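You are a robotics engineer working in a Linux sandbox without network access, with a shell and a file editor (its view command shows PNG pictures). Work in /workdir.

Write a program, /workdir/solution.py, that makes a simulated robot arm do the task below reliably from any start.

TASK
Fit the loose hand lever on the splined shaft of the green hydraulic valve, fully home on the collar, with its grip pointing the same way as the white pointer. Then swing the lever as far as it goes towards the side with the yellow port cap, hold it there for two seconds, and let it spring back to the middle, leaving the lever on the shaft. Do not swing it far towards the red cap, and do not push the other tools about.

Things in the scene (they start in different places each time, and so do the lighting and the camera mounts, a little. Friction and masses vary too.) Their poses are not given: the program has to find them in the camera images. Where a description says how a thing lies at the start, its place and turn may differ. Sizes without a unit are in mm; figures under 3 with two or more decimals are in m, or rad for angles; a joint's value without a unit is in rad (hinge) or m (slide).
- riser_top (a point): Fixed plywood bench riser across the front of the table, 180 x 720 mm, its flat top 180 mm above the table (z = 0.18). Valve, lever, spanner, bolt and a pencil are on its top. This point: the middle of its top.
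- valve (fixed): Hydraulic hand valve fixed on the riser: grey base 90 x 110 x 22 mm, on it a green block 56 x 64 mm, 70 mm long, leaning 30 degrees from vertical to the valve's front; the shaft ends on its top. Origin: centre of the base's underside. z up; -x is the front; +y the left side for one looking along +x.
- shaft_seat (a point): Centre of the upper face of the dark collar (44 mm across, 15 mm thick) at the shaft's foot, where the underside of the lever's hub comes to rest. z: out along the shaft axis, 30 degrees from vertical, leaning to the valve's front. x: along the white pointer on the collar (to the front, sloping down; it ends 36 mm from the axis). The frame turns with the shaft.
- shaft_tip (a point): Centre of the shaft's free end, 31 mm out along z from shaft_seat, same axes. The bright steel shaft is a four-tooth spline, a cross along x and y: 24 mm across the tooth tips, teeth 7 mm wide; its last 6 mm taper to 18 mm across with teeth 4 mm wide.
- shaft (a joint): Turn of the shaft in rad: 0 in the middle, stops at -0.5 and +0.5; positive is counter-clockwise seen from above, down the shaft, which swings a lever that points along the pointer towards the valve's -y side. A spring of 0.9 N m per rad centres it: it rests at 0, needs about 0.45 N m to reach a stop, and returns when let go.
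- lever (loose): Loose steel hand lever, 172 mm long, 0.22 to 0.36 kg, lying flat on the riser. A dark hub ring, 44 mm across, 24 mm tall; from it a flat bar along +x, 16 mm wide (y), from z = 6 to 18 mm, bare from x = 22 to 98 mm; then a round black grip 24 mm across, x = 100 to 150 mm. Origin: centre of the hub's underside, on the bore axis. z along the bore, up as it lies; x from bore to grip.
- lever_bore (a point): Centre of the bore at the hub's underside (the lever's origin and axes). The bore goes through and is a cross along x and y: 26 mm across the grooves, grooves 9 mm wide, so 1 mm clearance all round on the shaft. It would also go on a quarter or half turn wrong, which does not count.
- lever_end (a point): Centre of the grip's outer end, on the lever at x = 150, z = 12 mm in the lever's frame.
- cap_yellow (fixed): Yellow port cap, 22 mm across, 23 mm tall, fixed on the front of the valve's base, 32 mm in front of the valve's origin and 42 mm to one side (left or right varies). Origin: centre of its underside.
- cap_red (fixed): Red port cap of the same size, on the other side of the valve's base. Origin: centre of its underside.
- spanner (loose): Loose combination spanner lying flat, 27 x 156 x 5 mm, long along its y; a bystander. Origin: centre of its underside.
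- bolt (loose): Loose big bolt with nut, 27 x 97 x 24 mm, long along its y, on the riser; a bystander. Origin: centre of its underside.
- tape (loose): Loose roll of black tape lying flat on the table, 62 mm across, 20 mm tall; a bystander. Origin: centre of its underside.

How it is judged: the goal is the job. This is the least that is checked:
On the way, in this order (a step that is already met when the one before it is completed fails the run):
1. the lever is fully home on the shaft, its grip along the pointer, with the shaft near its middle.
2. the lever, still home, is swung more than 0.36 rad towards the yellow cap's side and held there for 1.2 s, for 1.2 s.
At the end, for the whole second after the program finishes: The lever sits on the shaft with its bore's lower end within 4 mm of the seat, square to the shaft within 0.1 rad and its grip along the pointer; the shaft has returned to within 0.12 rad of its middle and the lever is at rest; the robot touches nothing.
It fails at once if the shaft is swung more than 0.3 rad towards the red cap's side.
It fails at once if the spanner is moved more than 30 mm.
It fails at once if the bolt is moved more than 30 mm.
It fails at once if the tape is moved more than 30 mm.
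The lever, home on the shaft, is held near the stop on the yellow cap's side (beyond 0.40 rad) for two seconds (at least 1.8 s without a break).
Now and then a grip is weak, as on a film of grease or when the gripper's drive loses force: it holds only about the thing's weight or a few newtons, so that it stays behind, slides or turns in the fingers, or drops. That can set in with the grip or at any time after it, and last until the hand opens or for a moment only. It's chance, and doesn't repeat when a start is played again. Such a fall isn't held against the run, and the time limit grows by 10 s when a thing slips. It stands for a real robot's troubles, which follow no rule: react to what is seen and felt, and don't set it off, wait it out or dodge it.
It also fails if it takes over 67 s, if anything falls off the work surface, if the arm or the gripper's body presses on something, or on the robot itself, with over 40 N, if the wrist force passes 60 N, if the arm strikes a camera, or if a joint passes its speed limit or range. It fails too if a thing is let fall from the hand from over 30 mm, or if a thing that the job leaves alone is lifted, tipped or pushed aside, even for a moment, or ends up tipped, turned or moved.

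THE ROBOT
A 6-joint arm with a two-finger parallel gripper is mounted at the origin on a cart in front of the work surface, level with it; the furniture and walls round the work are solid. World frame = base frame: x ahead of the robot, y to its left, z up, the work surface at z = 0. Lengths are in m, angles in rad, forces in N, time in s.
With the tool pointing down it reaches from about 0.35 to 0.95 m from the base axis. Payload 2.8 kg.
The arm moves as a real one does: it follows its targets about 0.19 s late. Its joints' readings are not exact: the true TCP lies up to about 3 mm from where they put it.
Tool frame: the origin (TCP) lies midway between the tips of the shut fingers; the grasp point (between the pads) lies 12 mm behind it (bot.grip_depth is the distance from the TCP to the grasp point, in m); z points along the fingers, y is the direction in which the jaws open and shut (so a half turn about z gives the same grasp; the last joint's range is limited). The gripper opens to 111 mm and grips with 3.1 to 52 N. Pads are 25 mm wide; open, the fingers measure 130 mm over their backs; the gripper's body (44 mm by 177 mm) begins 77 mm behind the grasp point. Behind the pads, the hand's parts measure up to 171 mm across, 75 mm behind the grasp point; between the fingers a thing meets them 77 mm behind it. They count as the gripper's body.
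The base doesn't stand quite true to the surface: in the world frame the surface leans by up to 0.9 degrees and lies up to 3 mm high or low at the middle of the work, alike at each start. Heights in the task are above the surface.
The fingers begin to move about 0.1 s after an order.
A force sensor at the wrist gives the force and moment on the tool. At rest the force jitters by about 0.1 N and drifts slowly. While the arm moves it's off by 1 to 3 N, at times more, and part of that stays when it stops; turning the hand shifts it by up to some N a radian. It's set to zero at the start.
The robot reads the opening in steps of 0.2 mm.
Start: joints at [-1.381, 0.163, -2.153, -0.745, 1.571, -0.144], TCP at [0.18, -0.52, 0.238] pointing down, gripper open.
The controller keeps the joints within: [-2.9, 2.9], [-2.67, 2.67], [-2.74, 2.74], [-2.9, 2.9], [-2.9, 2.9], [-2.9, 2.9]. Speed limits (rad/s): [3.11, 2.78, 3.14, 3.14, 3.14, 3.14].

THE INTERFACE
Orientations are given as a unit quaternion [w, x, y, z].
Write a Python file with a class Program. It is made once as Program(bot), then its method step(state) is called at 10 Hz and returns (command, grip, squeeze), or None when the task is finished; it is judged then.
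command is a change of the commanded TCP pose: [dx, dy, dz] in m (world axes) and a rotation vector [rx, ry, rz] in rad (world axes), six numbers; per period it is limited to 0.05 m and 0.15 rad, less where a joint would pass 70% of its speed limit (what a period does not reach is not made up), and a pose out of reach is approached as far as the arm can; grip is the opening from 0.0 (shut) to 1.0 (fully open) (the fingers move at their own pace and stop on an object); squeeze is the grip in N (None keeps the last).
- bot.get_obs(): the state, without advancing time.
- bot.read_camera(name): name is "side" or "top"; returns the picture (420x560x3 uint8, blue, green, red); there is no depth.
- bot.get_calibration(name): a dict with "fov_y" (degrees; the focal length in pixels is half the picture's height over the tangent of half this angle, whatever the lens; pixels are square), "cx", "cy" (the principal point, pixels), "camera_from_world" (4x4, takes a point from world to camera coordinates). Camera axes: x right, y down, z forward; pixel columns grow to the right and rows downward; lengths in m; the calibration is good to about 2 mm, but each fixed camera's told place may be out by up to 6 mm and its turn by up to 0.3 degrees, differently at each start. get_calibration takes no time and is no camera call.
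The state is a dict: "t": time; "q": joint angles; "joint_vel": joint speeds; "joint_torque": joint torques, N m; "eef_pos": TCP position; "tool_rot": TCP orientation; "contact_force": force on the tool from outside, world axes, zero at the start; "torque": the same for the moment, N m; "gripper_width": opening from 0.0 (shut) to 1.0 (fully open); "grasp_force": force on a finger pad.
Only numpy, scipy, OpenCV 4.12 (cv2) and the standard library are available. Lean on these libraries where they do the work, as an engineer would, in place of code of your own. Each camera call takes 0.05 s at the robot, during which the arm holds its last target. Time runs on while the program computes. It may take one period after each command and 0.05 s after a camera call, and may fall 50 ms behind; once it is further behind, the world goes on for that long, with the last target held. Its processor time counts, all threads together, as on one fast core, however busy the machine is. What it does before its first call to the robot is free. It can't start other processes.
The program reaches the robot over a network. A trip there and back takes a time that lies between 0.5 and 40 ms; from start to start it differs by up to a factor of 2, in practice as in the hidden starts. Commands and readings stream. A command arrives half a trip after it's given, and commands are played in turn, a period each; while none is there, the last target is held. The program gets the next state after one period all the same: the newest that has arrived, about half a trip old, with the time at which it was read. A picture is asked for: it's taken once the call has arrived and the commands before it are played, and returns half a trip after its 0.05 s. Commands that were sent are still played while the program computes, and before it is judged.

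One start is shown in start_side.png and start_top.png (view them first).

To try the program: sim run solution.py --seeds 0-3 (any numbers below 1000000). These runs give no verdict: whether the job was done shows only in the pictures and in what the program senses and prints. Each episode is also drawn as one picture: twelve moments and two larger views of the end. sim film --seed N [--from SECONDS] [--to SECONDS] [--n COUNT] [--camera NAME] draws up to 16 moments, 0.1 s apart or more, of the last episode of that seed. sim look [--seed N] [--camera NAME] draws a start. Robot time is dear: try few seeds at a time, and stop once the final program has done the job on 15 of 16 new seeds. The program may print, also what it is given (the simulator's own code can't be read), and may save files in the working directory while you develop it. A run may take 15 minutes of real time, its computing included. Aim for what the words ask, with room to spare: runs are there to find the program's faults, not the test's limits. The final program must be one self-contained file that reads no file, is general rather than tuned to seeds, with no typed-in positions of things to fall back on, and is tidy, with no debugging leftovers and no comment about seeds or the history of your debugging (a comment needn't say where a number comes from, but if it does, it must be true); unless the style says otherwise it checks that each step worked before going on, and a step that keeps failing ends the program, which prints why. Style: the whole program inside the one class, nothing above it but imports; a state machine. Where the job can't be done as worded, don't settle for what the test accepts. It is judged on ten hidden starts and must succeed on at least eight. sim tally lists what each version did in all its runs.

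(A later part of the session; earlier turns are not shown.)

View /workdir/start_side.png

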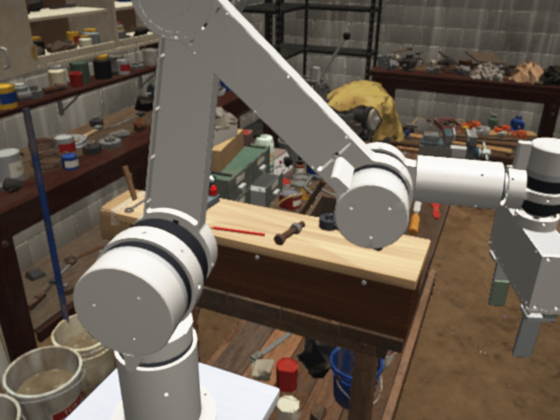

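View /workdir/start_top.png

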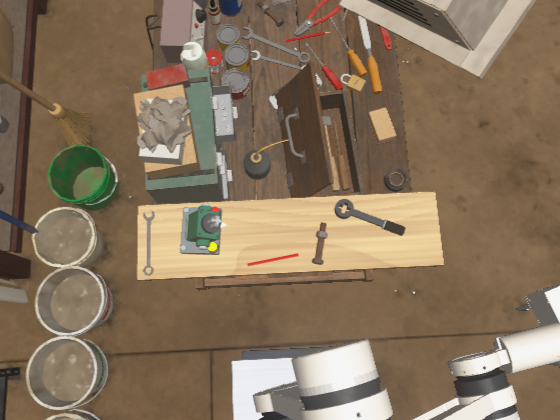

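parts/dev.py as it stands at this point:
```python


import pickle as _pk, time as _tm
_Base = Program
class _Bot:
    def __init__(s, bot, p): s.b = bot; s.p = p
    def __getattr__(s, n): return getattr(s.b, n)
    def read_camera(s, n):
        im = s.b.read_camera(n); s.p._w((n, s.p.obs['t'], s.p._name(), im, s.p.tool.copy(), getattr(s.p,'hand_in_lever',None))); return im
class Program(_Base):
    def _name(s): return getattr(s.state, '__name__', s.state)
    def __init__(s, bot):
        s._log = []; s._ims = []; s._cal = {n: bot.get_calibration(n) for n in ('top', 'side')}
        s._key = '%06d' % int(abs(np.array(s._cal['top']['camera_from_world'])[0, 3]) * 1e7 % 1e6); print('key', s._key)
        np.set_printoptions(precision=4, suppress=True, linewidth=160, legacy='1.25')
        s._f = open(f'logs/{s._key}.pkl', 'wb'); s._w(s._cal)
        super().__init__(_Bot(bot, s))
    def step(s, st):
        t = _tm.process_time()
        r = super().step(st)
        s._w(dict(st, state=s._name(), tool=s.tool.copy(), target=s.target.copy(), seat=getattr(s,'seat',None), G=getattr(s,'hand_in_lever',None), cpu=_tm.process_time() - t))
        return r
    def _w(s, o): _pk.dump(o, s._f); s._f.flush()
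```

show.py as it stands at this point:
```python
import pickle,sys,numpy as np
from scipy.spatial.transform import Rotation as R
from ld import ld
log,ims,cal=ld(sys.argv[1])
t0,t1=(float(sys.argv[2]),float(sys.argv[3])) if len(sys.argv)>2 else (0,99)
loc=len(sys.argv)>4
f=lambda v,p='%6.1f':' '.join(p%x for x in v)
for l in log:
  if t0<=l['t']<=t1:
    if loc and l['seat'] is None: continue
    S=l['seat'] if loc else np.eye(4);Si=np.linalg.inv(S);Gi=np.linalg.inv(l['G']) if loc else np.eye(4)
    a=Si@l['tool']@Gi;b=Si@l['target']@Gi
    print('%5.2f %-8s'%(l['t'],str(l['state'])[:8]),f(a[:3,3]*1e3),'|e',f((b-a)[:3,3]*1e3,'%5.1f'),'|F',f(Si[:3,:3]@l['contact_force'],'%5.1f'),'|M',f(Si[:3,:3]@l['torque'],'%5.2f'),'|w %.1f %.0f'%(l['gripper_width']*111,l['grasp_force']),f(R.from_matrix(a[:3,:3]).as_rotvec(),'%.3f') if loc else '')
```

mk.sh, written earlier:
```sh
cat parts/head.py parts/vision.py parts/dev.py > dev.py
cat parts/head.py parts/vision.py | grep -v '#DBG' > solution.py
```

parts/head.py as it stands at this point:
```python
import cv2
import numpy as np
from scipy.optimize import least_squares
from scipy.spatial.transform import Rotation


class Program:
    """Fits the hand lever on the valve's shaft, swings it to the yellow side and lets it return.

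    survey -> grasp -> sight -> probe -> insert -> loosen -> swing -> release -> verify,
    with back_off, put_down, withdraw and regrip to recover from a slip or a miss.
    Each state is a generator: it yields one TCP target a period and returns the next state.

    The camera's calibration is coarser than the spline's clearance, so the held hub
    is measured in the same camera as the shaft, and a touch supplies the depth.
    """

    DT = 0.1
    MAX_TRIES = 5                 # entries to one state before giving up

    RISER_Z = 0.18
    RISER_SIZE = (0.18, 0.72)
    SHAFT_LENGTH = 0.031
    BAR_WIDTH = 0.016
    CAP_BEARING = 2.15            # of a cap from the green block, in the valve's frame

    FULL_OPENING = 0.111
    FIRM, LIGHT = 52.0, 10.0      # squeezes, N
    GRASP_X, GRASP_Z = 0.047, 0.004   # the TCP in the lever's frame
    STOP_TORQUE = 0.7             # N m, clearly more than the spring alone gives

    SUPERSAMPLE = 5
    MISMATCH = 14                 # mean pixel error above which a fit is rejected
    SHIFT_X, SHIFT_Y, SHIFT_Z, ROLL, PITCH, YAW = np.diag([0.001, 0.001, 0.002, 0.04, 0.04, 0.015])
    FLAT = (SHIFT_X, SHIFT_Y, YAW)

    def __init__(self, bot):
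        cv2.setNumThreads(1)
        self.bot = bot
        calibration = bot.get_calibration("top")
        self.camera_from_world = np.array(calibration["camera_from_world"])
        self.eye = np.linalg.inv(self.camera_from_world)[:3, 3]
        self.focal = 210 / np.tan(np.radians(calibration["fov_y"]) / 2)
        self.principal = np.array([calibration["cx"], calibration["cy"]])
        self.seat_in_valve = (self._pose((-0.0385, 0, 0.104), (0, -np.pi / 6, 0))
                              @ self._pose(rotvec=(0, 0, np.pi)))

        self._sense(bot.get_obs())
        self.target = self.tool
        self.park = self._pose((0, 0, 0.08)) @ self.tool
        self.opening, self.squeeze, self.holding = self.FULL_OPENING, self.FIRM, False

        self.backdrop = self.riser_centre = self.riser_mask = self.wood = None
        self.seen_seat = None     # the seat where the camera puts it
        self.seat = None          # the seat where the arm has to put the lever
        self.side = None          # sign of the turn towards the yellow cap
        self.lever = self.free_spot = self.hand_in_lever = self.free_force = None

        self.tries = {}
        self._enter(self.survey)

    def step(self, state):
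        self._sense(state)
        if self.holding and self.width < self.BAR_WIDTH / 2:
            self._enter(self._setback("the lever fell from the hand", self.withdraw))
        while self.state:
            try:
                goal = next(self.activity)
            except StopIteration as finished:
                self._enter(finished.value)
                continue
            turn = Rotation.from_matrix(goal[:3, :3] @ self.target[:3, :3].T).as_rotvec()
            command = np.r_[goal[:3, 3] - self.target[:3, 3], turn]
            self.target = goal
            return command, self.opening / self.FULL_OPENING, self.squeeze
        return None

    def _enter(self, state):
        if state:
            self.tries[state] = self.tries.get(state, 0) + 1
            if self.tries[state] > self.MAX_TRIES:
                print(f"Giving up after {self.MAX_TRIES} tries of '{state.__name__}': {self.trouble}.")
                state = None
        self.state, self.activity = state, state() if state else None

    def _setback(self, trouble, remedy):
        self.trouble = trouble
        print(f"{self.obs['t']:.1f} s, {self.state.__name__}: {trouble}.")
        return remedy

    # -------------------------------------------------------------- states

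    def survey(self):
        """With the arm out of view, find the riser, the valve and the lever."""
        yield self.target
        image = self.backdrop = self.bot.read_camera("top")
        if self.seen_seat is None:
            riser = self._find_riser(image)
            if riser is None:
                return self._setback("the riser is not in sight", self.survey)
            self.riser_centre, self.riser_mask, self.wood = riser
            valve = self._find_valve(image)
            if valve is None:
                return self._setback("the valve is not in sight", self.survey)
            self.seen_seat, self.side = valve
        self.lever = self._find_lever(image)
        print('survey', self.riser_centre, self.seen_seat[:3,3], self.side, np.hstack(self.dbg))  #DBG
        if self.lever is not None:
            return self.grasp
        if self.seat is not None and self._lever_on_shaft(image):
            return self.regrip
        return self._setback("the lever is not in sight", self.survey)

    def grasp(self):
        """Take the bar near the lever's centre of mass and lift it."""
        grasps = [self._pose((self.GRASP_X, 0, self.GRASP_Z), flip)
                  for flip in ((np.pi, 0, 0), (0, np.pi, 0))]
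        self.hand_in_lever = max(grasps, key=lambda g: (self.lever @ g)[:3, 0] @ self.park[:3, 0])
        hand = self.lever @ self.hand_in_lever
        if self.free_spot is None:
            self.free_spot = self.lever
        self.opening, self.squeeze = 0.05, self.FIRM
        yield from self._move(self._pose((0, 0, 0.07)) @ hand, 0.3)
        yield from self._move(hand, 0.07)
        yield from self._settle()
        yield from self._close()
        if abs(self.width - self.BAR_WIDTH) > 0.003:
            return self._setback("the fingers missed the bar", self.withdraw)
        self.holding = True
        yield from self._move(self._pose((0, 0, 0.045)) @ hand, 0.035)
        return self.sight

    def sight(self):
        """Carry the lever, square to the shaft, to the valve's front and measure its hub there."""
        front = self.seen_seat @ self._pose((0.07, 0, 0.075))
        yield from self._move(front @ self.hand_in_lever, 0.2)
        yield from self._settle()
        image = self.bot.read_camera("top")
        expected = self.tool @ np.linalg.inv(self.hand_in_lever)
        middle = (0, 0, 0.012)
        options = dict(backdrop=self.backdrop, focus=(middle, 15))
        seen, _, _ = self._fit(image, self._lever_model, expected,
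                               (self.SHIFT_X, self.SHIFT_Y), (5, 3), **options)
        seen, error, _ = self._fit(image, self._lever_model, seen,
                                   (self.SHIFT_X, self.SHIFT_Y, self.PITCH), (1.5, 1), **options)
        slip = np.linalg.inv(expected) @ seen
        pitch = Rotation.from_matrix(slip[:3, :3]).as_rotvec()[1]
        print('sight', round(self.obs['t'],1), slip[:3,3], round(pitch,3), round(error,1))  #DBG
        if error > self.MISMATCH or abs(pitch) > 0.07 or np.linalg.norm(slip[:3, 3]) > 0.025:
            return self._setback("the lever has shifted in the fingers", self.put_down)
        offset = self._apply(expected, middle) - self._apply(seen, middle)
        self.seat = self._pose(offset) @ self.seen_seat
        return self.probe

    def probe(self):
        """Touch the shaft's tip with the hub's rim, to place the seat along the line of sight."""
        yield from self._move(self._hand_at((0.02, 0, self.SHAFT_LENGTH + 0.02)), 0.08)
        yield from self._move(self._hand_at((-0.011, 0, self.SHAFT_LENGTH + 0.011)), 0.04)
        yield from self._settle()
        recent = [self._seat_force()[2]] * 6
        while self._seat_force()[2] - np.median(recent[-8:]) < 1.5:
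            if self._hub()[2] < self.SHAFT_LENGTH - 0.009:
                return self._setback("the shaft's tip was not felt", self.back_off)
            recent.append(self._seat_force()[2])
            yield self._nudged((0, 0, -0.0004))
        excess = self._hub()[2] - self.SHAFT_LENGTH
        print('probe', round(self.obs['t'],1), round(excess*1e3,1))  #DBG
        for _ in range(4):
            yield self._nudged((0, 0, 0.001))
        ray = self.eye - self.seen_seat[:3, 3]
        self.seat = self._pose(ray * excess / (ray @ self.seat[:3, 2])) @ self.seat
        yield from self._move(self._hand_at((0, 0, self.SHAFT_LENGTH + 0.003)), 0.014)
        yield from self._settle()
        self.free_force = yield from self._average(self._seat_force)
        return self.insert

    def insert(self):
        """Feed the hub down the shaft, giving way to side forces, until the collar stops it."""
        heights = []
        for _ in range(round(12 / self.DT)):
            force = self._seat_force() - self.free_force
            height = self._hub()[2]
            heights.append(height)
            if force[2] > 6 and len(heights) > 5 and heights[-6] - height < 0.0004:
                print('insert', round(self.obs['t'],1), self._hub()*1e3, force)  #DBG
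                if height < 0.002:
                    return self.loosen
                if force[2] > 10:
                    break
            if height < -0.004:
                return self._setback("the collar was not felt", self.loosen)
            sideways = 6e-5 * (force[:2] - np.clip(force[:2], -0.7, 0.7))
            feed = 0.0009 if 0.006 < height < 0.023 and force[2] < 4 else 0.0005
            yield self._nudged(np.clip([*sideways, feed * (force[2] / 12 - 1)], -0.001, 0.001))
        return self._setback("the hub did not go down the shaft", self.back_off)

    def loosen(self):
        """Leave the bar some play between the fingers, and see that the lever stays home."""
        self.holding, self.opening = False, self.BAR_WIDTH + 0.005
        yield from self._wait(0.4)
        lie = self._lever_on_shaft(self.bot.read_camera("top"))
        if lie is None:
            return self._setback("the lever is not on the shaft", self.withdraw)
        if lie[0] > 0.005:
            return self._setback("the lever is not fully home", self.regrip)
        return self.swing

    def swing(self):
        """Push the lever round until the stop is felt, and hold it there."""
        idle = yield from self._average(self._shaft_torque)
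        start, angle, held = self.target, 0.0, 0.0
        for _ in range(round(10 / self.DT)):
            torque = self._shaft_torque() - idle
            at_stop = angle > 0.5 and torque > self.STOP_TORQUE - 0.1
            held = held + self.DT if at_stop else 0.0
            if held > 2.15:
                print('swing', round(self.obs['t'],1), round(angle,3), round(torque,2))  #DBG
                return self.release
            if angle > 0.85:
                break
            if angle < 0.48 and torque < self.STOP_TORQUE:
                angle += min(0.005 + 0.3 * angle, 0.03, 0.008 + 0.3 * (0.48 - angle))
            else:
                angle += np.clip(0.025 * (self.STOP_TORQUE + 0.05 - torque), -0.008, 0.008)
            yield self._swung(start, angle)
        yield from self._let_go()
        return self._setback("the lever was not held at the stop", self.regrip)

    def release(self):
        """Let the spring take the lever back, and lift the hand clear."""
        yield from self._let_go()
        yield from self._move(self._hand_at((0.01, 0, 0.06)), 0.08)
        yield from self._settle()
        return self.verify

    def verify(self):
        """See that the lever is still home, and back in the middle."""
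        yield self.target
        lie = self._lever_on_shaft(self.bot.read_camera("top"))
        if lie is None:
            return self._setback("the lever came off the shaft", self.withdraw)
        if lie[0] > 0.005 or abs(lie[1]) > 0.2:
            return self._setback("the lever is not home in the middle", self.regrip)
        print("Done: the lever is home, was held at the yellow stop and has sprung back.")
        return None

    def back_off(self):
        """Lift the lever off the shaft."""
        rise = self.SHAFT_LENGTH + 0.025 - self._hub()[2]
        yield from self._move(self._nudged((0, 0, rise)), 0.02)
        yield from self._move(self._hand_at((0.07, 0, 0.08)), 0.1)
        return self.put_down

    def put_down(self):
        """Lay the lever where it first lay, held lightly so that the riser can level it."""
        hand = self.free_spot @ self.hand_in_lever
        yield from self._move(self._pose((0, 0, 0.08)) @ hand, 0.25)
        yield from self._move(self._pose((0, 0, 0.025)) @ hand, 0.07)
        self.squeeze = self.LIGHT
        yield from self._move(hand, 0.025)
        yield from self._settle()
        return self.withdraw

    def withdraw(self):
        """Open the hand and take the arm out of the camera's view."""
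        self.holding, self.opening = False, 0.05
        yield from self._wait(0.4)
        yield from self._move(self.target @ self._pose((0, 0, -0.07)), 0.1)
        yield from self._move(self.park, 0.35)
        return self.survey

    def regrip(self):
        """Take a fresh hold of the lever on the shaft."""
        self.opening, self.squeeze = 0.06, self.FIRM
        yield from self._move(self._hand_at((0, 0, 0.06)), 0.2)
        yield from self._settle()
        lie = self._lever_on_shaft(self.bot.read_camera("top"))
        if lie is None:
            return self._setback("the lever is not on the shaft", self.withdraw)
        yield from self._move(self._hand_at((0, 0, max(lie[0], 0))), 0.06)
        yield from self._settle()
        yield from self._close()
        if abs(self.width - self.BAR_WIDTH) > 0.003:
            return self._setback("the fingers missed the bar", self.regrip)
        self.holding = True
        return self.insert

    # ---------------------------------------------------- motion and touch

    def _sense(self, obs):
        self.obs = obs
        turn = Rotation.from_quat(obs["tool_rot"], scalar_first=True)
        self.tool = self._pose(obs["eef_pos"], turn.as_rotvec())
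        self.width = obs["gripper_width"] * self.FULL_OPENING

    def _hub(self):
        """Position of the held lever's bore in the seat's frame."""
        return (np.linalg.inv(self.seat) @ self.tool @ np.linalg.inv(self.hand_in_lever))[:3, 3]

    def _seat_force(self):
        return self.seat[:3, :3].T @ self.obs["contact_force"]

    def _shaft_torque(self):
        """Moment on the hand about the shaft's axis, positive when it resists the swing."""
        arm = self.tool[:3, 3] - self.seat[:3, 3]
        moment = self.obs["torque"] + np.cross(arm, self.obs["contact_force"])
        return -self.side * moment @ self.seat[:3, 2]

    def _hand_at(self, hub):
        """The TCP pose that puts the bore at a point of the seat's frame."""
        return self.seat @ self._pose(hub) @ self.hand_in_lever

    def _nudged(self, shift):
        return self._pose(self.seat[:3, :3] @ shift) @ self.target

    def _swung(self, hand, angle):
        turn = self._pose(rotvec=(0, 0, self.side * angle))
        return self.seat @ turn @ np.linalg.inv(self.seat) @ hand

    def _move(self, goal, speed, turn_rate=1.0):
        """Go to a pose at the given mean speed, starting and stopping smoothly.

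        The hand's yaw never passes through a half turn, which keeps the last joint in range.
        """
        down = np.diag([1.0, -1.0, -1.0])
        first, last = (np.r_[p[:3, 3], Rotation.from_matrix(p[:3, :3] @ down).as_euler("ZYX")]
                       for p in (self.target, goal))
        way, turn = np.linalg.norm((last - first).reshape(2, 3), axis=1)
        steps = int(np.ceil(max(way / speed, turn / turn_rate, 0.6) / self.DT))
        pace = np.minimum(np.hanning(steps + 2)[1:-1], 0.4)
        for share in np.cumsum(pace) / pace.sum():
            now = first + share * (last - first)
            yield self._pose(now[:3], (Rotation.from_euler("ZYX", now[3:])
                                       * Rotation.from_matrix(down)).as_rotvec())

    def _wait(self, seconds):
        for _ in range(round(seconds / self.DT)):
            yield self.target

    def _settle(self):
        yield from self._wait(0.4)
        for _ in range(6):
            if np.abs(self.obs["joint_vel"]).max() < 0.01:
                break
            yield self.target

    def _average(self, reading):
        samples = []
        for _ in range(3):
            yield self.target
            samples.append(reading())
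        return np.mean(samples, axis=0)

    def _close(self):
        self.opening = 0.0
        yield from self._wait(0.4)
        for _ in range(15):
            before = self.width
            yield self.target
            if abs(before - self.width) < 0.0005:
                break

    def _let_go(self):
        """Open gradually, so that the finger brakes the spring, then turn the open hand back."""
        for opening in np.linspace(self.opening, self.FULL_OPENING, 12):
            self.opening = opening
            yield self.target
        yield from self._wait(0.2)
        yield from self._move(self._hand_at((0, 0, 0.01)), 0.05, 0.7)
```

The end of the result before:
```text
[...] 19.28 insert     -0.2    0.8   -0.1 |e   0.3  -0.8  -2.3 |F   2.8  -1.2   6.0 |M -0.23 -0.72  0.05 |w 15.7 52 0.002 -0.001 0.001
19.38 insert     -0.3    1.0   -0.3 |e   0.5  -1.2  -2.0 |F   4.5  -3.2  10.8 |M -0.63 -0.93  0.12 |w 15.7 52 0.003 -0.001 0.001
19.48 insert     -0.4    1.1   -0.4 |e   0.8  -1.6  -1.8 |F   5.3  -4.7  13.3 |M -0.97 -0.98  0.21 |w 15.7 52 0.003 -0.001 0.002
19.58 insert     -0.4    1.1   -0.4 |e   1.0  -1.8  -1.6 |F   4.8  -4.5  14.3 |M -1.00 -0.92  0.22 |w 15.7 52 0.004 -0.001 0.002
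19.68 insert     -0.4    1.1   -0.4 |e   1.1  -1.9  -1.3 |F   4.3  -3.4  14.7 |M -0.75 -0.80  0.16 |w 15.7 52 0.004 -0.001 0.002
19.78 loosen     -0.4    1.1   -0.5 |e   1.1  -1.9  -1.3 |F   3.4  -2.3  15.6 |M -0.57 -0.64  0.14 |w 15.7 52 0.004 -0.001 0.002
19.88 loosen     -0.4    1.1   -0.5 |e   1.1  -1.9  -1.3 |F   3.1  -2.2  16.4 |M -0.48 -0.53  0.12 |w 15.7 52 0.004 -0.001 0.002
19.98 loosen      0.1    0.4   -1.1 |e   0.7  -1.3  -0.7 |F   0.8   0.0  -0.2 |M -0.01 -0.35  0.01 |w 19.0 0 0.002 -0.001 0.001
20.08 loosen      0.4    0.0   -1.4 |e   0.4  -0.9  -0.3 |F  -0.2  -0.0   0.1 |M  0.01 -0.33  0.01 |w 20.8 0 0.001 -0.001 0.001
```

```bash
cd /workdir; cat >> parts/vision.py <<'E'

    def _lever_on_shaft(self, image):
        """The lever's height above the seat and its turn from the middle; None if not on the shaft."""
        fits = [self._fit(image, self._lever_model, self.seen_seat @ self._pose((0, 0, height)),
                          (self.SHIFT_Z, 2 * self.YAW), backdrop=self.backdrop,
                          focus=((0.01, 0, 0.012), 19)) for height in (0, 0.02)]
        pose, error, colours = min(fits, key=lambda fit: fit[1])
        lie = np.linalg.inv(self.seen_seat) @ pose
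        print('lie', round(lie[2,3]*1e3,1), round(np.arctan2(lie[1, 0], lie[0, 0]),3), round(error,1), round(colours["bar", 2, True][2]/self.wood[2],2))  #DBG
        if error > self.MISMATCH or colours["bar", 2, True][2] > 0.6 * self.wood[2]:
            return None
        return lie[2, 3], np.arctan2(lie[1, 0], lie[0, 0])
E
python3 - <<'E'
s=open('parts/head.py').read()
s=s.replace("""        for _ in range(4):
            yield self._nudged((0, 0, 0.001))
        ray =""","""        for _ in range(7):
            yield self._nudged((0, 0, 0.001))
        yield from self._wait(0.3)
        ray =""").replace("self.SHAFT_LENGTH + 0.003)), 0.014","self.SHAFT_LENGTH + 0.004)), 0.014")
open('parts/head.py','w').write(s)
E
sh mk.sh; sim run dev.py --seeds 0; python3 show.py 893111 11.3 13.5 l;python3 show.py 893111 20 40 l
```

```text
seed 0: stopped at 87.00 s: out of time (87.0 s, 0.73 s of it while the program computed)
  peaks (forces smoothed over 0.04 s; joint_speed as a share of its limit): {'wrist_N': 24.75, 'joint_speed': 0.43}
  printed:
    key 893111
    survey [ 0.4394 -0.0005] [0.4376 0.1983 0.284 ] 1.0 [  0.4227   6.0208   0.4464  -0.1782 -88.1023]
    sight 7.5 [-0.0054  0.0022 -0.    ] -0.104 4.1
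    7.5 s, sight: the lever has shifted in the fingers.
    survey [ 0.4394 -0.0005] [0.4376 0.1983 0.284 ] 1.0 [  0.4198   5.8956   0.4533  -0.1795 -88.3155]
    17.6 s, grasp: the lever fell from the hand.
    survey [ 0.4394 -0.0005] [0.4376 0.1983 0.284 ] 1.0 [  0.4296   5.632    0.4564  -0.1783 -88.2429]
    sight 26.9 [-0.0032  0.003   0.    ] -0.05 4.2
    probe 31.2 3.9
    insert 40.1 [-0.281   1.1294 -0.4077] [ 2.3535 -2.8491 17.6242]
    lie 4.2 0.04 10.6 0.36
    swing 47.7 0.645 0.76
    lie 5.7 0.003 6.4 0.35
    51.7 s, verify: the lever is not home in the middle.
    lie 5.2 0.009 6.5 0.35
    insert 55.8 [-0.1244  0.7476  5.4235] [ 1.2764 -3.4047 18.5447]
    55.8 s, insert: the hub did not go down the shaft.
    56.8 s, back_off: the lever fell from the hand.
    survey [ 0.4394 -0.0005] [0.4376 0.1983 0.284 ] 1.0 [   0.3397   14.2054    0.4572    0.2004 -114.1796]
    lie 2.3 -0.068 5.4 0.36
    lie 3.3 -0.043 6.4 0.37
    insert 67.0 [0.0098 0.6615 3.6337] [ 3.0744 -2.8606 13.8575]
    67.0 s, insert: the hub did not go down the shaft.
    survey [ 0.4394 -0.0005] [0.4376 0.1983 0.284 ] 1.0 [  0.4188   5.5569   0.4534  -0.1804 -88.1182]
    sight 83.3 [-0.0033  0.003  -0.    ] -0.037 4.2
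seed 0 drawn, picture: /workdir/pics/film_16_0.png
1 run
26.91 probe      66.6    3.5   75.5 |e  -3.4  -0.7  -2.1 |F   1.5   0.1  -2.4 |M  0.02 -0.65  0.00 |w 15.7 52 -0.001 -0.002 -0.001
27.09 probe      66.5    3.3   75.3 |e -11.3  -1.0  -6.1 |F   1.7   0.4  -2.2 |M  0.01 -0.64  0.00 |w 15.7 52 -0.001 -0.002 -0.001
27.19 probe      65.6    3.4   75.2 |e -18.4  -1.6 -10.1 |F   1.6  -0.2  -1.5 |M  0.01 -0.68  0.00 |w 15.7 52 -0.000 -0.002 -0.001
27.29 probe      61.4    3.3   74.5 |e -22.3  -2.0 -13.6 |F   2.2   0.6  -3.1 |M  0.01 -0.69 -0.00 |w 15.7 52 0.003 -0.002 -0.000
27.39 probe      53.9    2.8   72.6 |e -22.9  -2.0 -15.9 |F   1.7  -0.2  -2.5 |M  0.01 -0.62  0.01 |w 15.7 52 0.008 -0.002 0.003
27.49 probe      46.3    2.0   68.2 |e -23.4  -1.8 -15.6 |F   0.0  -0.2  -1.5 |M  0.01 -0.64  0.01 |w 15.7 52 0.006 -0.002 0.003
27.59 probe      39.1    1.4   62.7 |e -19.1  -1.4 -11.7 |F   0.3  -0.4  -2.5 |M -0.02 -0.64  0.00 |w 15.7 52 0.002 -0.002 0.002
27.69 probe      31.5    0.9   57.8 |e -12.5  -0.9  -7.1 |F   1.9   0.2  -2.9 |M -0.02 -0.61  0.01 |w 15.7 52 -0.000 -0.001 0.001
27.79 probe      25.1    0.3   53.9 |e  -9.8  -0.3  -4.2 |F   0.4  -0.0  -2.4 |M -0.00 -0.62  0.00 |w 15.7 52 -0.002 -0.001 0.001
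27.89 probe      21.3   -0.0   51.8 |e -10.4   0.0  -3.4 |F   1.4   0.4  -2.3 |M -0.01 -0.61  0.01 |w 15.7 52 -0.002 -0.001 0.001
27.99 probe      18.5    0.1   51.3 |e -11.9  -0.1  -4.1 |F   1.5   0.1  -2.1 |M  0.01 -0.67  0.00 |w 15.7 52 -0.001 -0.001 0.000
28.09 probe      15.2   -0.0   50.3 |e -12.9   0.0  -4.4 |F   1.3   0.8  -2.4 |M  0.02 -0.65 -0.00 |w 15.7 52 -0.000 -0.000 -0.001
28.19 probe      11.5   -0.6   48.5 |e -13.4   0.6  -3.9 |F   1.7  -0.0  -2.0 |M  0.01 -0.64  0.01 |w 15.7 52 -0.001 0.000 -0.001
28.29 probe       7.7   -1.2   46.4 |e -14.0   1.2  -3.0 |F   1.2  -0.4  -2.1 |M -0.00 -0.63  0.01 |w 15.7 52 -0.004 0.000 -0.002
28.39 probe       4.1   -1.9   44.2 |e -14.1   1.9  -1.9 |F   1.4   0.4  -2.0 |M  0.02 -0.64  0.00 |w 15.7 52 -0.005 -0.001 -0.003
28.49 probe      -0.3   -1.6   43.3 |e -10.7   1.6  -1.3 |F   2.2   0.1  -2.5 |M  0.00 -0.65 -0.01 |w 15.7 52 -0.005 -0.001 -0.002
28.59 probe      -5.1   -0.7   43.1 |e  -5.9   0.7  -1.1 |F   2.0   0.1  -2.8 |M  0.01 -0.61  0.01 |w 15.7 52 -0.003 -0.001 -0.001
28.69 probe      -8.4   -0.5   42.5 |e  -2.6   0.5  -0.5 |F   0.9   0.2  -2.3 |M  0.02 -0.60 -0.01 |w 15.7 52 -0.002 -0.001 -0.000
28.79 probe     -10.0   -0.3   42.2 |e  -1.0   0.3  -0.2 |F   1.2   0.1  -2.2 |M  0.01 -0.62 -0.01 |w 15.7 52 -0.002 -0.001 -0.000
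28.89 probe     -10.6   -0.1   42.4 |e  -0.4   0.1  -0.4 |F   1.2   0.1  -2.1 |M -0.01 -0.61 -0.01 |w 15.7 52 -0.001 -0.001 -0.000
28.99 probe     -10.8    0.1   42.5 |e  -0.2  -0.1  -0.9 |F   1.2   0.3  -2.1 |M  0.02 -0.62  0.01 |w 15.7 52 -0.000 -0.001 -0.000
29.09 probe     -10.9    0.2   42.6 |e  -0.1  -0.2  -1.4 |F   1.4   0.0  -2.3 |M -0.02 -0.64  0.00 |w 15.7 52 -0.000 -0.001 -0.000
29.19 probe     -11.0    0.3   42.8 |e   0.0  -0.3  -2.0 |F   1.7   0.0  -1.9 |M  0.01 -0.65 -0.00 |w 15.7 52 0.000 -0.001 0.000
29.29 probe     -11.3    0.4   42.7 |e   0.3  -0.4  -2.3 |F   1.6   0.1  -2.1 |M  0.01 -0.63 -0.00 |w 15.7 52 0.001 -0.001 0.001
29.39 probe     -11.4    0.7   42.4 |e   0.4  -0.7  -2.4 |F   1.5  -0.2  -2.5 |M -0.00 -0.65  0.00 |w 15.7 52 0.001 -0.001 0.001
29.49 probe     -11.5    0.9   42.2 |e   0.5  -0.9  -2.6 |F   1.2  -0.1  -2.4 |M -0.01 -0.64 -0.00 |w 15.7 52 0.001 -0.001 0.001
29.59 probe     -11.8    1.2   42.1 |e   0.8  -1.2  -2.9 |F   1.3  -0.5  -2.3 |M -0.01 -0.63  0.01 |w 15.7 52 0.002 -0.001 0.001
29.69 probe     -12.1    1.5   42.1 |e   1.1  -1.5  -3.3 |F   1.7   0.1  -2.6 |M  0.00 -0.64  0.01 |w 15.7 52 0.003 -0.001 0.002
29.79 probe     -12.3    1.7   42.0 |e   1.3  -1.7  -3.6 |F   1.2  -0.2  -2.7 |M -0.01 -0.62 -0.01 |w 15.7 52 0.003 -0.001 0.002
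29.89 probe     -12.2    1.9   41.8 |e   1.2  -1.9  -3.8 |F   1.2   0.2  -2.7 |M -0.00 -0.61 -0.01 |w 15.7 52 0.004 -0.001 0.002
29.99 probe     -11.6    1.1   40.5 |e   0.6  -1.1  -2.9 |F   0.9  -0.0  -3.0 |M -0.01 -0.65 -0.00 |w 15.7 52 0.002 -0.001 0.001
30.09 probe     -11.3    0.7   39.6 |e   0.3  -0.7  -2.4 |F   1.4   0.3  -2.0 |M  0.01 -0.64  0.02 |w 15.7 52 0.001 -0.002 0.000
30.19 probe     -11.2    0.5   39.0 |e   0.2  -0.5  -2.2 |F   1.3   0.2  -1.9 |M  0.02 -0.64  0.00 |w 15.7 52 0.000 -0.002 0.000
30.29 probe     -11.1    0.4   38.4 |e   0.1  -0.4  -2.0 |F   1.0   0.3  -2.3 |M  0.01 -0.64  0.01 |w 15.7 52 0.000 -0.002 0.000
30.39 probe     -11.0    0.3   38.0 |e   0.0  -0.3  -2.0 |F   1.3   0.5  -2.4 |M  0.01 -0.63  0.02 |w 15.7 52 0.000 -0.002 0.000
30.49 probe     -11.0    0.3   37.5 |e  -0.0  -0.3  -1.9 |F   0.9   0.4  -2.2 |M  0.02 -0.61  0.01 |w 15.7 52 -0.000 -0.002 0.000
30.59 probe     -11.0    0.2   37.1 |e  -0.0  -0.2  -1.9 |F   1.2   0.6  -2.2 |M  0.01 -0.63  0.03 |w 15.7 52 -0.000 -0.001 -0.000
30.69 probe     -11.0    0.3   36.7 |e  -0.0  -0.3  -1.9 |F   1.2   0.2  -1.9 |M -0.00 -0.64  0.00 |w 15.7 52 -0.000 -0.002 -0.000
30.79 probe     -11.0    0.2   36.3 |e  -0.0  -0.2  -1.9 |F   0.8   0.1  -2.0 |M  0.03 -0.63  0.02 |w 15.7 52 -0.000 -0.001 -0.000
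30.89 probe     -11.0    0.2   35.8 |e  -0.0  -0.2  -1.8 |F   1.1   0.0  -1.8 |M  0.02 -0.63  0.01 |w 15.7 52 -0.000 -0.001 -0.000
30.99 probe     -11.0    0.2   35.5 |e  -0.0  -0.2  -1.9 |F   1.0   0.2  -1.7 |M  0.03 -0.63 -0.00 |w 15.7 52 -0.000 -0.001 -0.000
31.09 probe     -11.0    0.2   35.0 |e  -0.0  -0.2  -1.8 |F   1.4   0.3  -2.1 |M  0.00 -0.63  0.01 |w 15.7 52 -0.000 -0.001 -0.000
31.19 probe     -11.1    0.3   34.9 |e   0.1  -0.3  -0.7 |F   1.6  -0.1   0.5 |M -0.06 -0.64  0.02 |w 15.7 52 0.000 -0.001 0.000
31.29 probe     -11.3    0.5   34.7 |e   0.3  -0.5   0.5 |F   2.0  -0.6   2.7 |M -0.16 -0.64  0.03 |w 15.7 52 0.001 -0.001 0.001
31.39 probe     -11.3    0.6   34.7 |e   0.3  -0.6   1.5 |F   2.0  -0.8   4.4 |M -0.21 -0.58  0.03 |w 15.7 52 0.001 -0.001 0.001
31.49 probe     -11.3    0.6   34.7 |e   0.3  -0.6   2.5 |F   1.9  -0.8   4.4 |M -0.22 -0.57  0.04 |w 15.7 52 0.001 -0.001 0.001
31.59 probe     -11.2    0.5   34.5 |e   0.2  -0.5   3.7 |F   0.2   2.2   7.5 |M  0.42 -0.09 -0.08 |w 15.7 52 0.000 -0.001 0.000
31.69 probe     -10.9   -0.3   34.3 |e  -0.1   0.3   4.9 |F   0.6   3.0  12.1 |M  0.66 -0.08 -0.09 |w 15.7 52 -0.002 -0.001 -0.001
31.79 probe     -10.7   -1.4   34.3 |e  -0.3   1.4   5.9 |F   0.6   3.1  10.6 |M  0.64 -0.12 -0.08 |w 15.7 52 -0.004 -0.002 -0.000
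31.89 probe     -10.7   -2.3   34.5 |e  -0.3   2.3   5.7 |F   1.1   2.4   7.0 |M  0.49 -0.32 -0.06 |w 15.7 52 -0.006 -0.002 0.000
31.99 probe     -10.6   -3.1   34.6 |e  -0.4   3.1   5.6 |F   1.3   2.0   3.9 |M  0.34 -0.42 -0.03 |w 15.7 52 -0.009 -0.003 0.000
32.09 probe     -10.5   -3.5   35.3 |e  -0.5   3.5   4.9 |F   1.3   0.1  -2.8 |M -0.00 -0.63 -0.00 |w 15.7 52 -0.011 -0.003 0.000
32.19 probe      -9.1   -1.8   33.4 |e   0.2   2.3   2.9 |F   1.2   0.1  -2.1 |M  0.03 -0.63  0.02 |w 15.7 52 -0.007 -0.003 0.000
32.29 probe      -9.3   -0.6   35.1 |e   2.0   1.0   0.9 |F   1.4   0.5  -2.6 |M  0.01 -0.61  0.00 |w 15.7 52 -0.004 -0.002 0.000
32.39 probe      -9.1    0.0   35.9 |e   3.5   0.3  -0.1 |F   0.8   0.0  -2.1 |M -0.00 -0.60 -0.02 |w 15.7 52 -0.002 -0.002 -0.000
32.49 probe      -8.5    0.5   36.4 |e   4.5  -0.2  -0.8 |F   0.5   0.0  -2.6 |M  0.00 -0.61  0.01 |w 15.7 52 -0.001 -0.002 0.000
32.59 probe      -7.6    1.2   37.1 |e   5.3  -1.1  -1.8 |F   1.7  -0.0  -1.8 |M  0.02 -0.65 -0.01 |w 15.7 52 0.001 -0.002 0.001
32.69 probe      -6.6    2.0   37.9 |e   6.0  -2.0  -2.9 |F   0.9  -0.1  -1.8 |M -0.00 -0.62  0.01 |w 15.7 52 0.003 -0.002 0.002
32.79 probe      -5.6    2.8   38.7 |e   5.6  -2.8  -3.7 |F   0.8   0.1  -0.9 |M  0.06 -0.59  0.00 |w 15.7 52 0.005 -0.002 0.003
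32.89 probe      -3.4    2.2   37.9 |e   3.4  -2.2  -2.9 |F   1.7   0.6  -2.1 |M -0.01 -0.63  0.02 |w 15.7 52 0.004 -0.002 0.002
32.99 probe      -1.3    1.3   36.7 |e   1.3  -1.3  -1.7 |F   1.6   0.1  -2.1 |M -0.01 -0.64 -0.01 |w 15.7 52 0.002 -0.003 0.001
33.09 probe      -0.5    0.8   36.3 |e   0.5  -0.8  -1.3 |F   0.7   0.2  -2.2 |M  0.02 -0.62 -0.01 |w 15.7 52 0.001 -0.002 0.000
33.19 probe      -0.2    0.6   36.0 |e   0.2  -0.6  -1.0 |F   0.7   0.6  -2.0 |M -0.00 -0.63 -0.00 |w 15.7 52 0.000 -0.002 0.000
33.29 probe      -0.1    0.4   35.8 |e   0.1  -0.4  -0.8 |F   0.8   0.2  -2.2 |M  0.00 -0.63  0.01 |w 15.7 52 0.000 -0.002 0.000
33.39 probe      -0.0    0.3   35.7 |e   0.0  -0.3  -0.7 |F   0.7   0.1  -2.2 |M  0.00 -0.61 -0.01 |w 15.7 52 -0.000 -0.002 0.000
33.49 probe       0.0    0.2   35.6 |e  -0.0  -0.2  -0.6 |F   0.8   0.2  -2.2 |M  0.01 -0.63 -0.01 |w 15.7 52 -0.000 -0.002 -0.000
33.59 insert      0.0    0.2   35.6 |e  -0.0  -0.2  -1.1 |F   0.7   0.3  -2.2 |M  0.01 -0.61  0.01 |w 15.7 52 -0.000 -0.002 -0.000
33.69 insert      0.0    0.2   35.6 |e  -0.0  -0.2  -1.6 |F   0.9   0.0  -2.5 |M  0.01 -0.61  0.01 |w 15.7 52 -0.000 -0.002 -0.000
33.79 insert      0.1    0.1   35.5 |e  -0.1  -0.1  -2.0 |F   1.0   0.5  -1.8 |M  0.01 -0.60  0.01 |w 15.7 52 -0.001 -0.002 -0.000
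33.89 insert      0.3   -0.3   35.1 |e  -0.3   0.3  -2.1 |F   1.1   0.5  -1.6 |M  0.01 -0.61  0.00 |w 15.7 52 -0.001 -0.002 -0.001
33.99 insert      0.6   -0.6   34.8 |e  -0.6   0.6  -2.2 |F   1.4   0.5  -1.8 |M  0.01 -0.62  0.00 |w 15.7 52 -0.002 -0.002 -0.001
34.09 insert      0.4   -0.3   35.1 |e  -0.4   0.3  -3.1 |F   0.9   0.3  -1.7 |M  0.00 -0.62 -0.01 |w 15.7 52 0.000 -0.001 0.000
34.19 insert      0.0    0.3   35.5 |e  -0.0  -0.3  -4.0 |F   1.3   0.1  -2.0 |M  0.01 -0.61 -0.00 |w 15.7 52 0.003 -0.001 0.001
34.29 insert      0.5    0.7   34.8 |e  -0.5  -0.7  -3.7 |F   1.3   0.1  -2.2 |M  0.02 -0.62  0.01 |w 15.7 52 0.003 -0.001 -0.001
34.39 insert      1.0    1.0   33.8 |e  -1.0  -1.0  -3.2 |F   1.7   0.0  -2.1 |M  0.01 -0.65  0.01 |w 15.7 52 0.002 -0.001 -0.002
34.49 insert      1.4    1.3   33.1 |e  -1.4  -1.3  -3.0 |F   1.2   0.6  -2.0 |M  0.02 -0.63 -0.01 |w 15.7 52 0.002 -0.001 -0.004
34.59 insert      1.0    1.0   32.3 |e  -1.0  -1.0  -2.8 |F   1.5   0.1  -1.8 |M  0.00 -0.63  0.01 |w 15.7 52 0.001 -0.001 -0.003
34.69 insert      0.5    0.6   31.6 |e  -0.5  -0.6  -2.5 |F   1.0   0.1  -1.7 |M  0.01 -0.62 -0.00 |w 15.7 52 0.001 -0.001 -0.001
34.79 insert      0.2    0.4   30.9 |e  -0.2  -0.4  -2.3 |F   0.7   0.3  -2.2 |M  0.00 -0.63  0.01 |w 15.7 52 0.000 -0.001 -0.001
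34.89 insert      0.0    0.3   30.4 |e  -0.0  -0.3  -2.2 |F   0.8  -0.0  -2.2 |M -0.01 -0.63  0.00 |w 15.7 52 -0.000 -0.001 -0.000
34.99 insert     -0.0    0.2   29.8 |e   0.1  -0.2  -2.2 |F   1.5   0.3  -2.5 |M  0.01 -0.62  0.02 |w 15.7 52 -0.000 -0.001 -0.000
35.09 insert     -0.1    0.2   29.3 |e   0.1  -0.2  -2.2 |F   1.4   0.8  -2.1 |M  0.01 -0.63  0.00 |w 15.7 52 -0.000 -0.001 -0.000
35.19 insert     -0.1    0.2   28.8 |e   0.1  -0.2  -2.2 |F   1.3   0.3  -2.2 |M -0.01 -0.63  0.01 |w 15.7 52 -0.000 -0.001 -0.000
35.29 insert     -0.1    0.2   28.3 |e   0.1  -0.2  -2.2 |F   1.3  -0.3  -1.9 |M  0.01 -0.63  0.01 |w 15.7 52 -0.000 -0.001 0.000
35.39 insert     -0.1    0.1   27.8 |e   0.1  -0.1  -2.2 |F   1.4   0.2  -2.2 |M  0.01 -0.66 -0.01 |w 15.7 52 -0.000 -0.001 -0.000
35.49 insert     -0.1    0.1   27.3 |e   0.1  -0.1  -2.1 |F   1.7   0.3  -2.1 |M  0.00 -0.65 -0.00 |w 15.7 52 -0.000 -0.001 -0.000
35.59 insert     -0.1    0.2   26.8 |e   0.2  -0.2  -2.2 |F   1.7   0.3  -1.9 |M  0.02 -0.63  0.00 |w 15.7 52 -0.000 -0.001 -0.000
35.69 insert     -0.1    0.2   26.3 |e   0.2  -0.2  -2.2 |F   1.4   0.4  -2.1 |M  0.02 -0.63 -0.00 |w 15.7 52 -0.000 -0.001 -0.000
35.79 insert     -0.1    0.2   25.8 |e   0.2  -0.2  -2.2 |F   1.1   0.1  -2.2 |M  0.00 -0.63 -0.01 |w 15.7 52 -0.000 -0.001 -0.000
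35.89 insert     -0.1    0.2   25.3 |e   0.2  -0.2  -2.2 |F   1.4  -0.0  -1.8 |M  0.00 -0.63  0.00 |w 15.7 52 -0.000 -0.001 -0.000
35.99 insert     -0.1    0.2   24.8 |e   0.2  -0.2  -2.2 |F   1.4   0.0  -1.7 |M  0.01 -0.65 -0.01 |w 15.7 52 -0.000 -0.000 -0.000
36.09 insert     -0.2    0.2   24.3 |e   0.2  -0.2  -2.2 |F   1.1   0.1  -1.9 |M  0.02 -0.63 -0.00 |w 15.7 52 -0.000 -0.000 -0.000
36.19 insert      0.0    0.2   23.8 |e   0.0  -0.2  -2.1 |F   1.1  -0.0  -1.9 |M  0.01 -0.61 -0.00 |w 15.7 52 -0.000 -0.001 -0.000
36.29 insert      0.0    0.2   23.3 |e   0.0  -0.2  -2.1 |F   1.3   0.2  -2.2 |M  0.01 -0.63  0.01 |w 15.7 52 -0.000 -0.001 -0.000
36.39 insert      0.0    0.2   22.9 |e   0.0  -0.2  -2.6 |F   1.3   0.1  -2.1 |M  0.00 -0.62  0.01 |w 15.7 52 -0.000 -0.001 -0.000
36.49 insert      0.0    0.2   22.3 |e   0.0  -0.2  -3.0 |F   1.5  -0.1  -2.0 |M -0.00 -0.64  0.00 |w 15.7 52 -0.000 -0.001 -0.000
36.59 insert     -0.0    0.2   21.8 |e   0.1  -0.2  -3.3 |F   0.7  -0.0  -2.1 |M  0.00 -0.62  0.02 |w 15.7 52 -0.000 -0.001 0.000
36.69 insert      0.1    0.2   21.0 |e  -0.0  -0.2  -3.4 |F   1.1   0.1  -2.7 |M  0.01 -0.61  0.01 |w 15.7 52 0.000 -0.002 0.000
36.79 insert      0.1    0.2   20.1 |e  -0.1  -0.2  -3.4 |F   1.2  -0.0  -2.3 |M -0.00 -0.63  0.01 |w 15.7 52 -0.000 -0.002 -0.000
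36.89 insert      0.1    0.2   19.2 |e  -0.1  -0.2  -3.4 |F   1.2   0.1  -2.1 |M  0.01 -0.62  0.02 |w 15.7 52 -0.000 -0.002 -0.000
36.99 insert      0.1    0.2   18.3 |e  -0.0  -0.2  -3.4 |F   1.0   0.5  -2.0 |M  0.02 -0.63  0.01 |w 15.7 52 -0.000 -0.001 -0.000
37.09 insert      0.1    0.2   17.3 |e  -0.1  -0.2  -3.3 |F   1.3   0.4  -2.0 |M  0.01 -0.64  0.00 |w 15.7 52 -0.000 -0.001 -0.000
37.19 insert      0.0    0.2   16.5 |e   0.0  -0.2  -3.3 |F   1.4   0.5  -1.8 |M  0.03 -0.62  0.01 |w 15.7 52 -0.000 -0.001 -0.000
37.29 insert      0.0    0.2   15.6 |e   0.1  -0.2  -3.4 |F   1.5   0.4  -1.9 |M  0.03 -0.64  0.01 |w 15.7 52 -0.000 -0.001 -0.000
37.39 insert      0.0    0.2   14.7 |e   0.1  -0.2  -3.4 |F   1.8   0.4  -1.7 |M  0.02 -0.64  0.01 |w 15.7 52 -0.000 -0.001 -0.000
37.49 insert      0.2    0.2   13.8 |e  -0.1  -0.2  -3.3 |F   1.9   0.3  -1.8 |M  0.01 -0.63  0.00 |w 15.7 52 -0.000 -0.002 -0.000
37.59 insert      0.2    0.2   12.9 |e  -0.0  -0.2  -3.3 |F   1.5   0.5  -2.0 |M  0.03 -0.65  0.01 |w 15.7 52 -0.000 -0.002 -0.000
37.69 insert      0.2    0.2   12.0 |e  -0.0  -0.2  -3.3 |F   1.6   0.2  -1.8 |M  0.00 -0.63  0.00 |w 15.7 52 -0.000 -0.002 -0.000
37.79 insert      0.1    0.2   11.2 |e  -0.0  -0.2  -3.3 |F   1.3  -0.0  -1.6 |M -0.00 -0.62 -0.01 |w 15.7 52 -0.000 -0.001 -0.000
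37.89 insert      0.1    0.2   10.3 |e   0.0  -0.2  -3.3 |F   1.1   0.2  -1.5 |M  0.01 -0.61 -0.01 |w 15.7 52 -0.000 -0.001 0.000
37.99 insert      0.1    0.2    9.4 |e   0.0  -0.2  -3.3 |F   1.2   0.3  -2.3 |M  0.01 -0.64  0.01 |w 15.7 52 -0.000 -0.001 -0.000
38.09 insert      0.1    0.2    8.6 |e   0.1  -0.2  -3.3 |F   1.1   0.2  -1.8 |M  0.01 -0.63  0.00 |w 15.7 52 -0.000 -0.001 0.000
38.19 insert      0.0    0.2    7.7 |e   0.1  -0.2  -3.4 |F   1.4   0.4  -1.7 |M  0.03 -0.62  0.01 |w 15.7 52 -0.000 -0.001 -0.000
38.29 insert      0.3    0.2    6.8 |e  -0.1  -0.2  -3.4 |F   1.1   0.2  -2.4 |M  0.01 -0.63  0.02 |w 15.7 52 -0.000 -0.002 -0.000
38.39 insert      0.2    0.2    5.9 |e  -0.1  -0.2  -2.9 |F   1.4   0.5  -1.8 |M  0.00 -0.63 -0.01 |w 15.7 52 -0.000 -0.002 -0.000
38.49 insert      0.2    0.2    5.1 |e  -0.0  -0.2  -2.6 |F   1.1   0.3  -1.9 |M  0.01 -0.65  0.02 |w 15.7 52 -0.000 -0.002 0.000
38.59 insert      0.2    0.2    4.2 |e  -0.1  -0.2  -2.2 |F   1.4   0.4  -2.2 |M  0.02 -0.66  0.00 |w 15.7 52 -0.000 -0.002 -0.000
38.69 insert      0.2    0.2    3.6 |e  -0.0  -0.2  -2.1 |F   1.4   0.4  -2.5 |M -0.00 -0.64  0.01 |w 15.7 52 -0.000 -0.001 -0.000
38.79 insert      0.1    0.2    3.1 |e   0.0  -0.2  -2.2 |F   1.4   0.5  -2.0 |M  0.01 -0.62 -0.00 |w 15.7 52 -0.000 -0.001 -0.000
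38.89 insert      0.1    0.2    2.7 |e   0.0  -0.2  -2.2 |F   1.5   0.3  -1.9 |M  0.03 -0.65 -0.00 |w 15.7 52 -0.000 -0.001 -0.000
38.99 insert      0.1    0.2    2.2 |e   0.1  -0.2  -2.2 |F   0.9   0.1  -2.3 |M  0.01 -0.61 -0.01 |w 15.7 52 -0.000 -0.001 0.000
39.09 insert      0.1    0.2    1.7 |e   0.1  -0.2  -2.2 |F   0.8   0.0  -2.4 |M  0.01 -0.62  0.01 |w 15.7 52 -0.000 -0.001 -0.000
39.19 insert      0.3    0.2    1.1 |e  -0.1  -0.2  -2.2 |F   1.0  -0.2  -2.6 |M -0.01 -0.61 -0.01 |w 15.7 52 -0.000 -0.002 -0.000
39.29 insert      0.2    0.2    0.6 |e  -0.1  -0.2  -2.2 |F   1.3  -0.0  -2.2 |M -0.00 -0.63 -0.00 |w 15.7 52 -0.000 -0.002 -0.000
39.39 insert      0.2    0.2    0.1 |e  -0.1  -0.2  -2.1 |F   1.2  -0.3  -1.0 |M -0.02 -0.62  0.02 |w 15.7 52 -0.000 -0.002 -0.000
39.49 insert      0.0    0.6   -0.0 |e   0.2  -0.6  -2.3 |F   2.1  -0.9   3.0 |M -0.15 -0.65  0.03 |w 15.7 52 0.001 -0.001 0.001
39.59 insert     -0.2    0.8   -0.1 |e   0.4  -0.9  -2.3 |F   2.6  -1.0   7.3 |M -0.24 -0.68  0.05 |w 15.7 52 0.002 -0.001 0.001
39.69 insert     -0.2    1.1   -0.3 |e   0.7  -1.3  -2.0 |F   4.2  -2.9  11.5 |M -0.66 -0.90  0.13 |w 15.7 52 0.003 -0.001 0.001
39.79 insert     -0.3    1.2   -0.4 |e   0.9  -1.6  -1.8 |F   4.7  -4.8  14.3 |M -0.96 -0.91  0.19 |w 15.7 52 0.003 -0.001 0.002
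39.89 insert     -0.3    1.2   -0.4 |e   1.0  -1.9  -1.5 |F   4.3  -4.5  14.8 |M -0.94 -0.82  0.21 |w 15.7 52 0.004 -0.001 0.002
39.99 insert     -0.3    1.1   -0.4 |e   1.2  -2.0  -1.3 |F   3.6  -3.0  15.0 |M -0.70 -0.68  0.16 |w 15.7 52 0.004 -0.001 0.002
```

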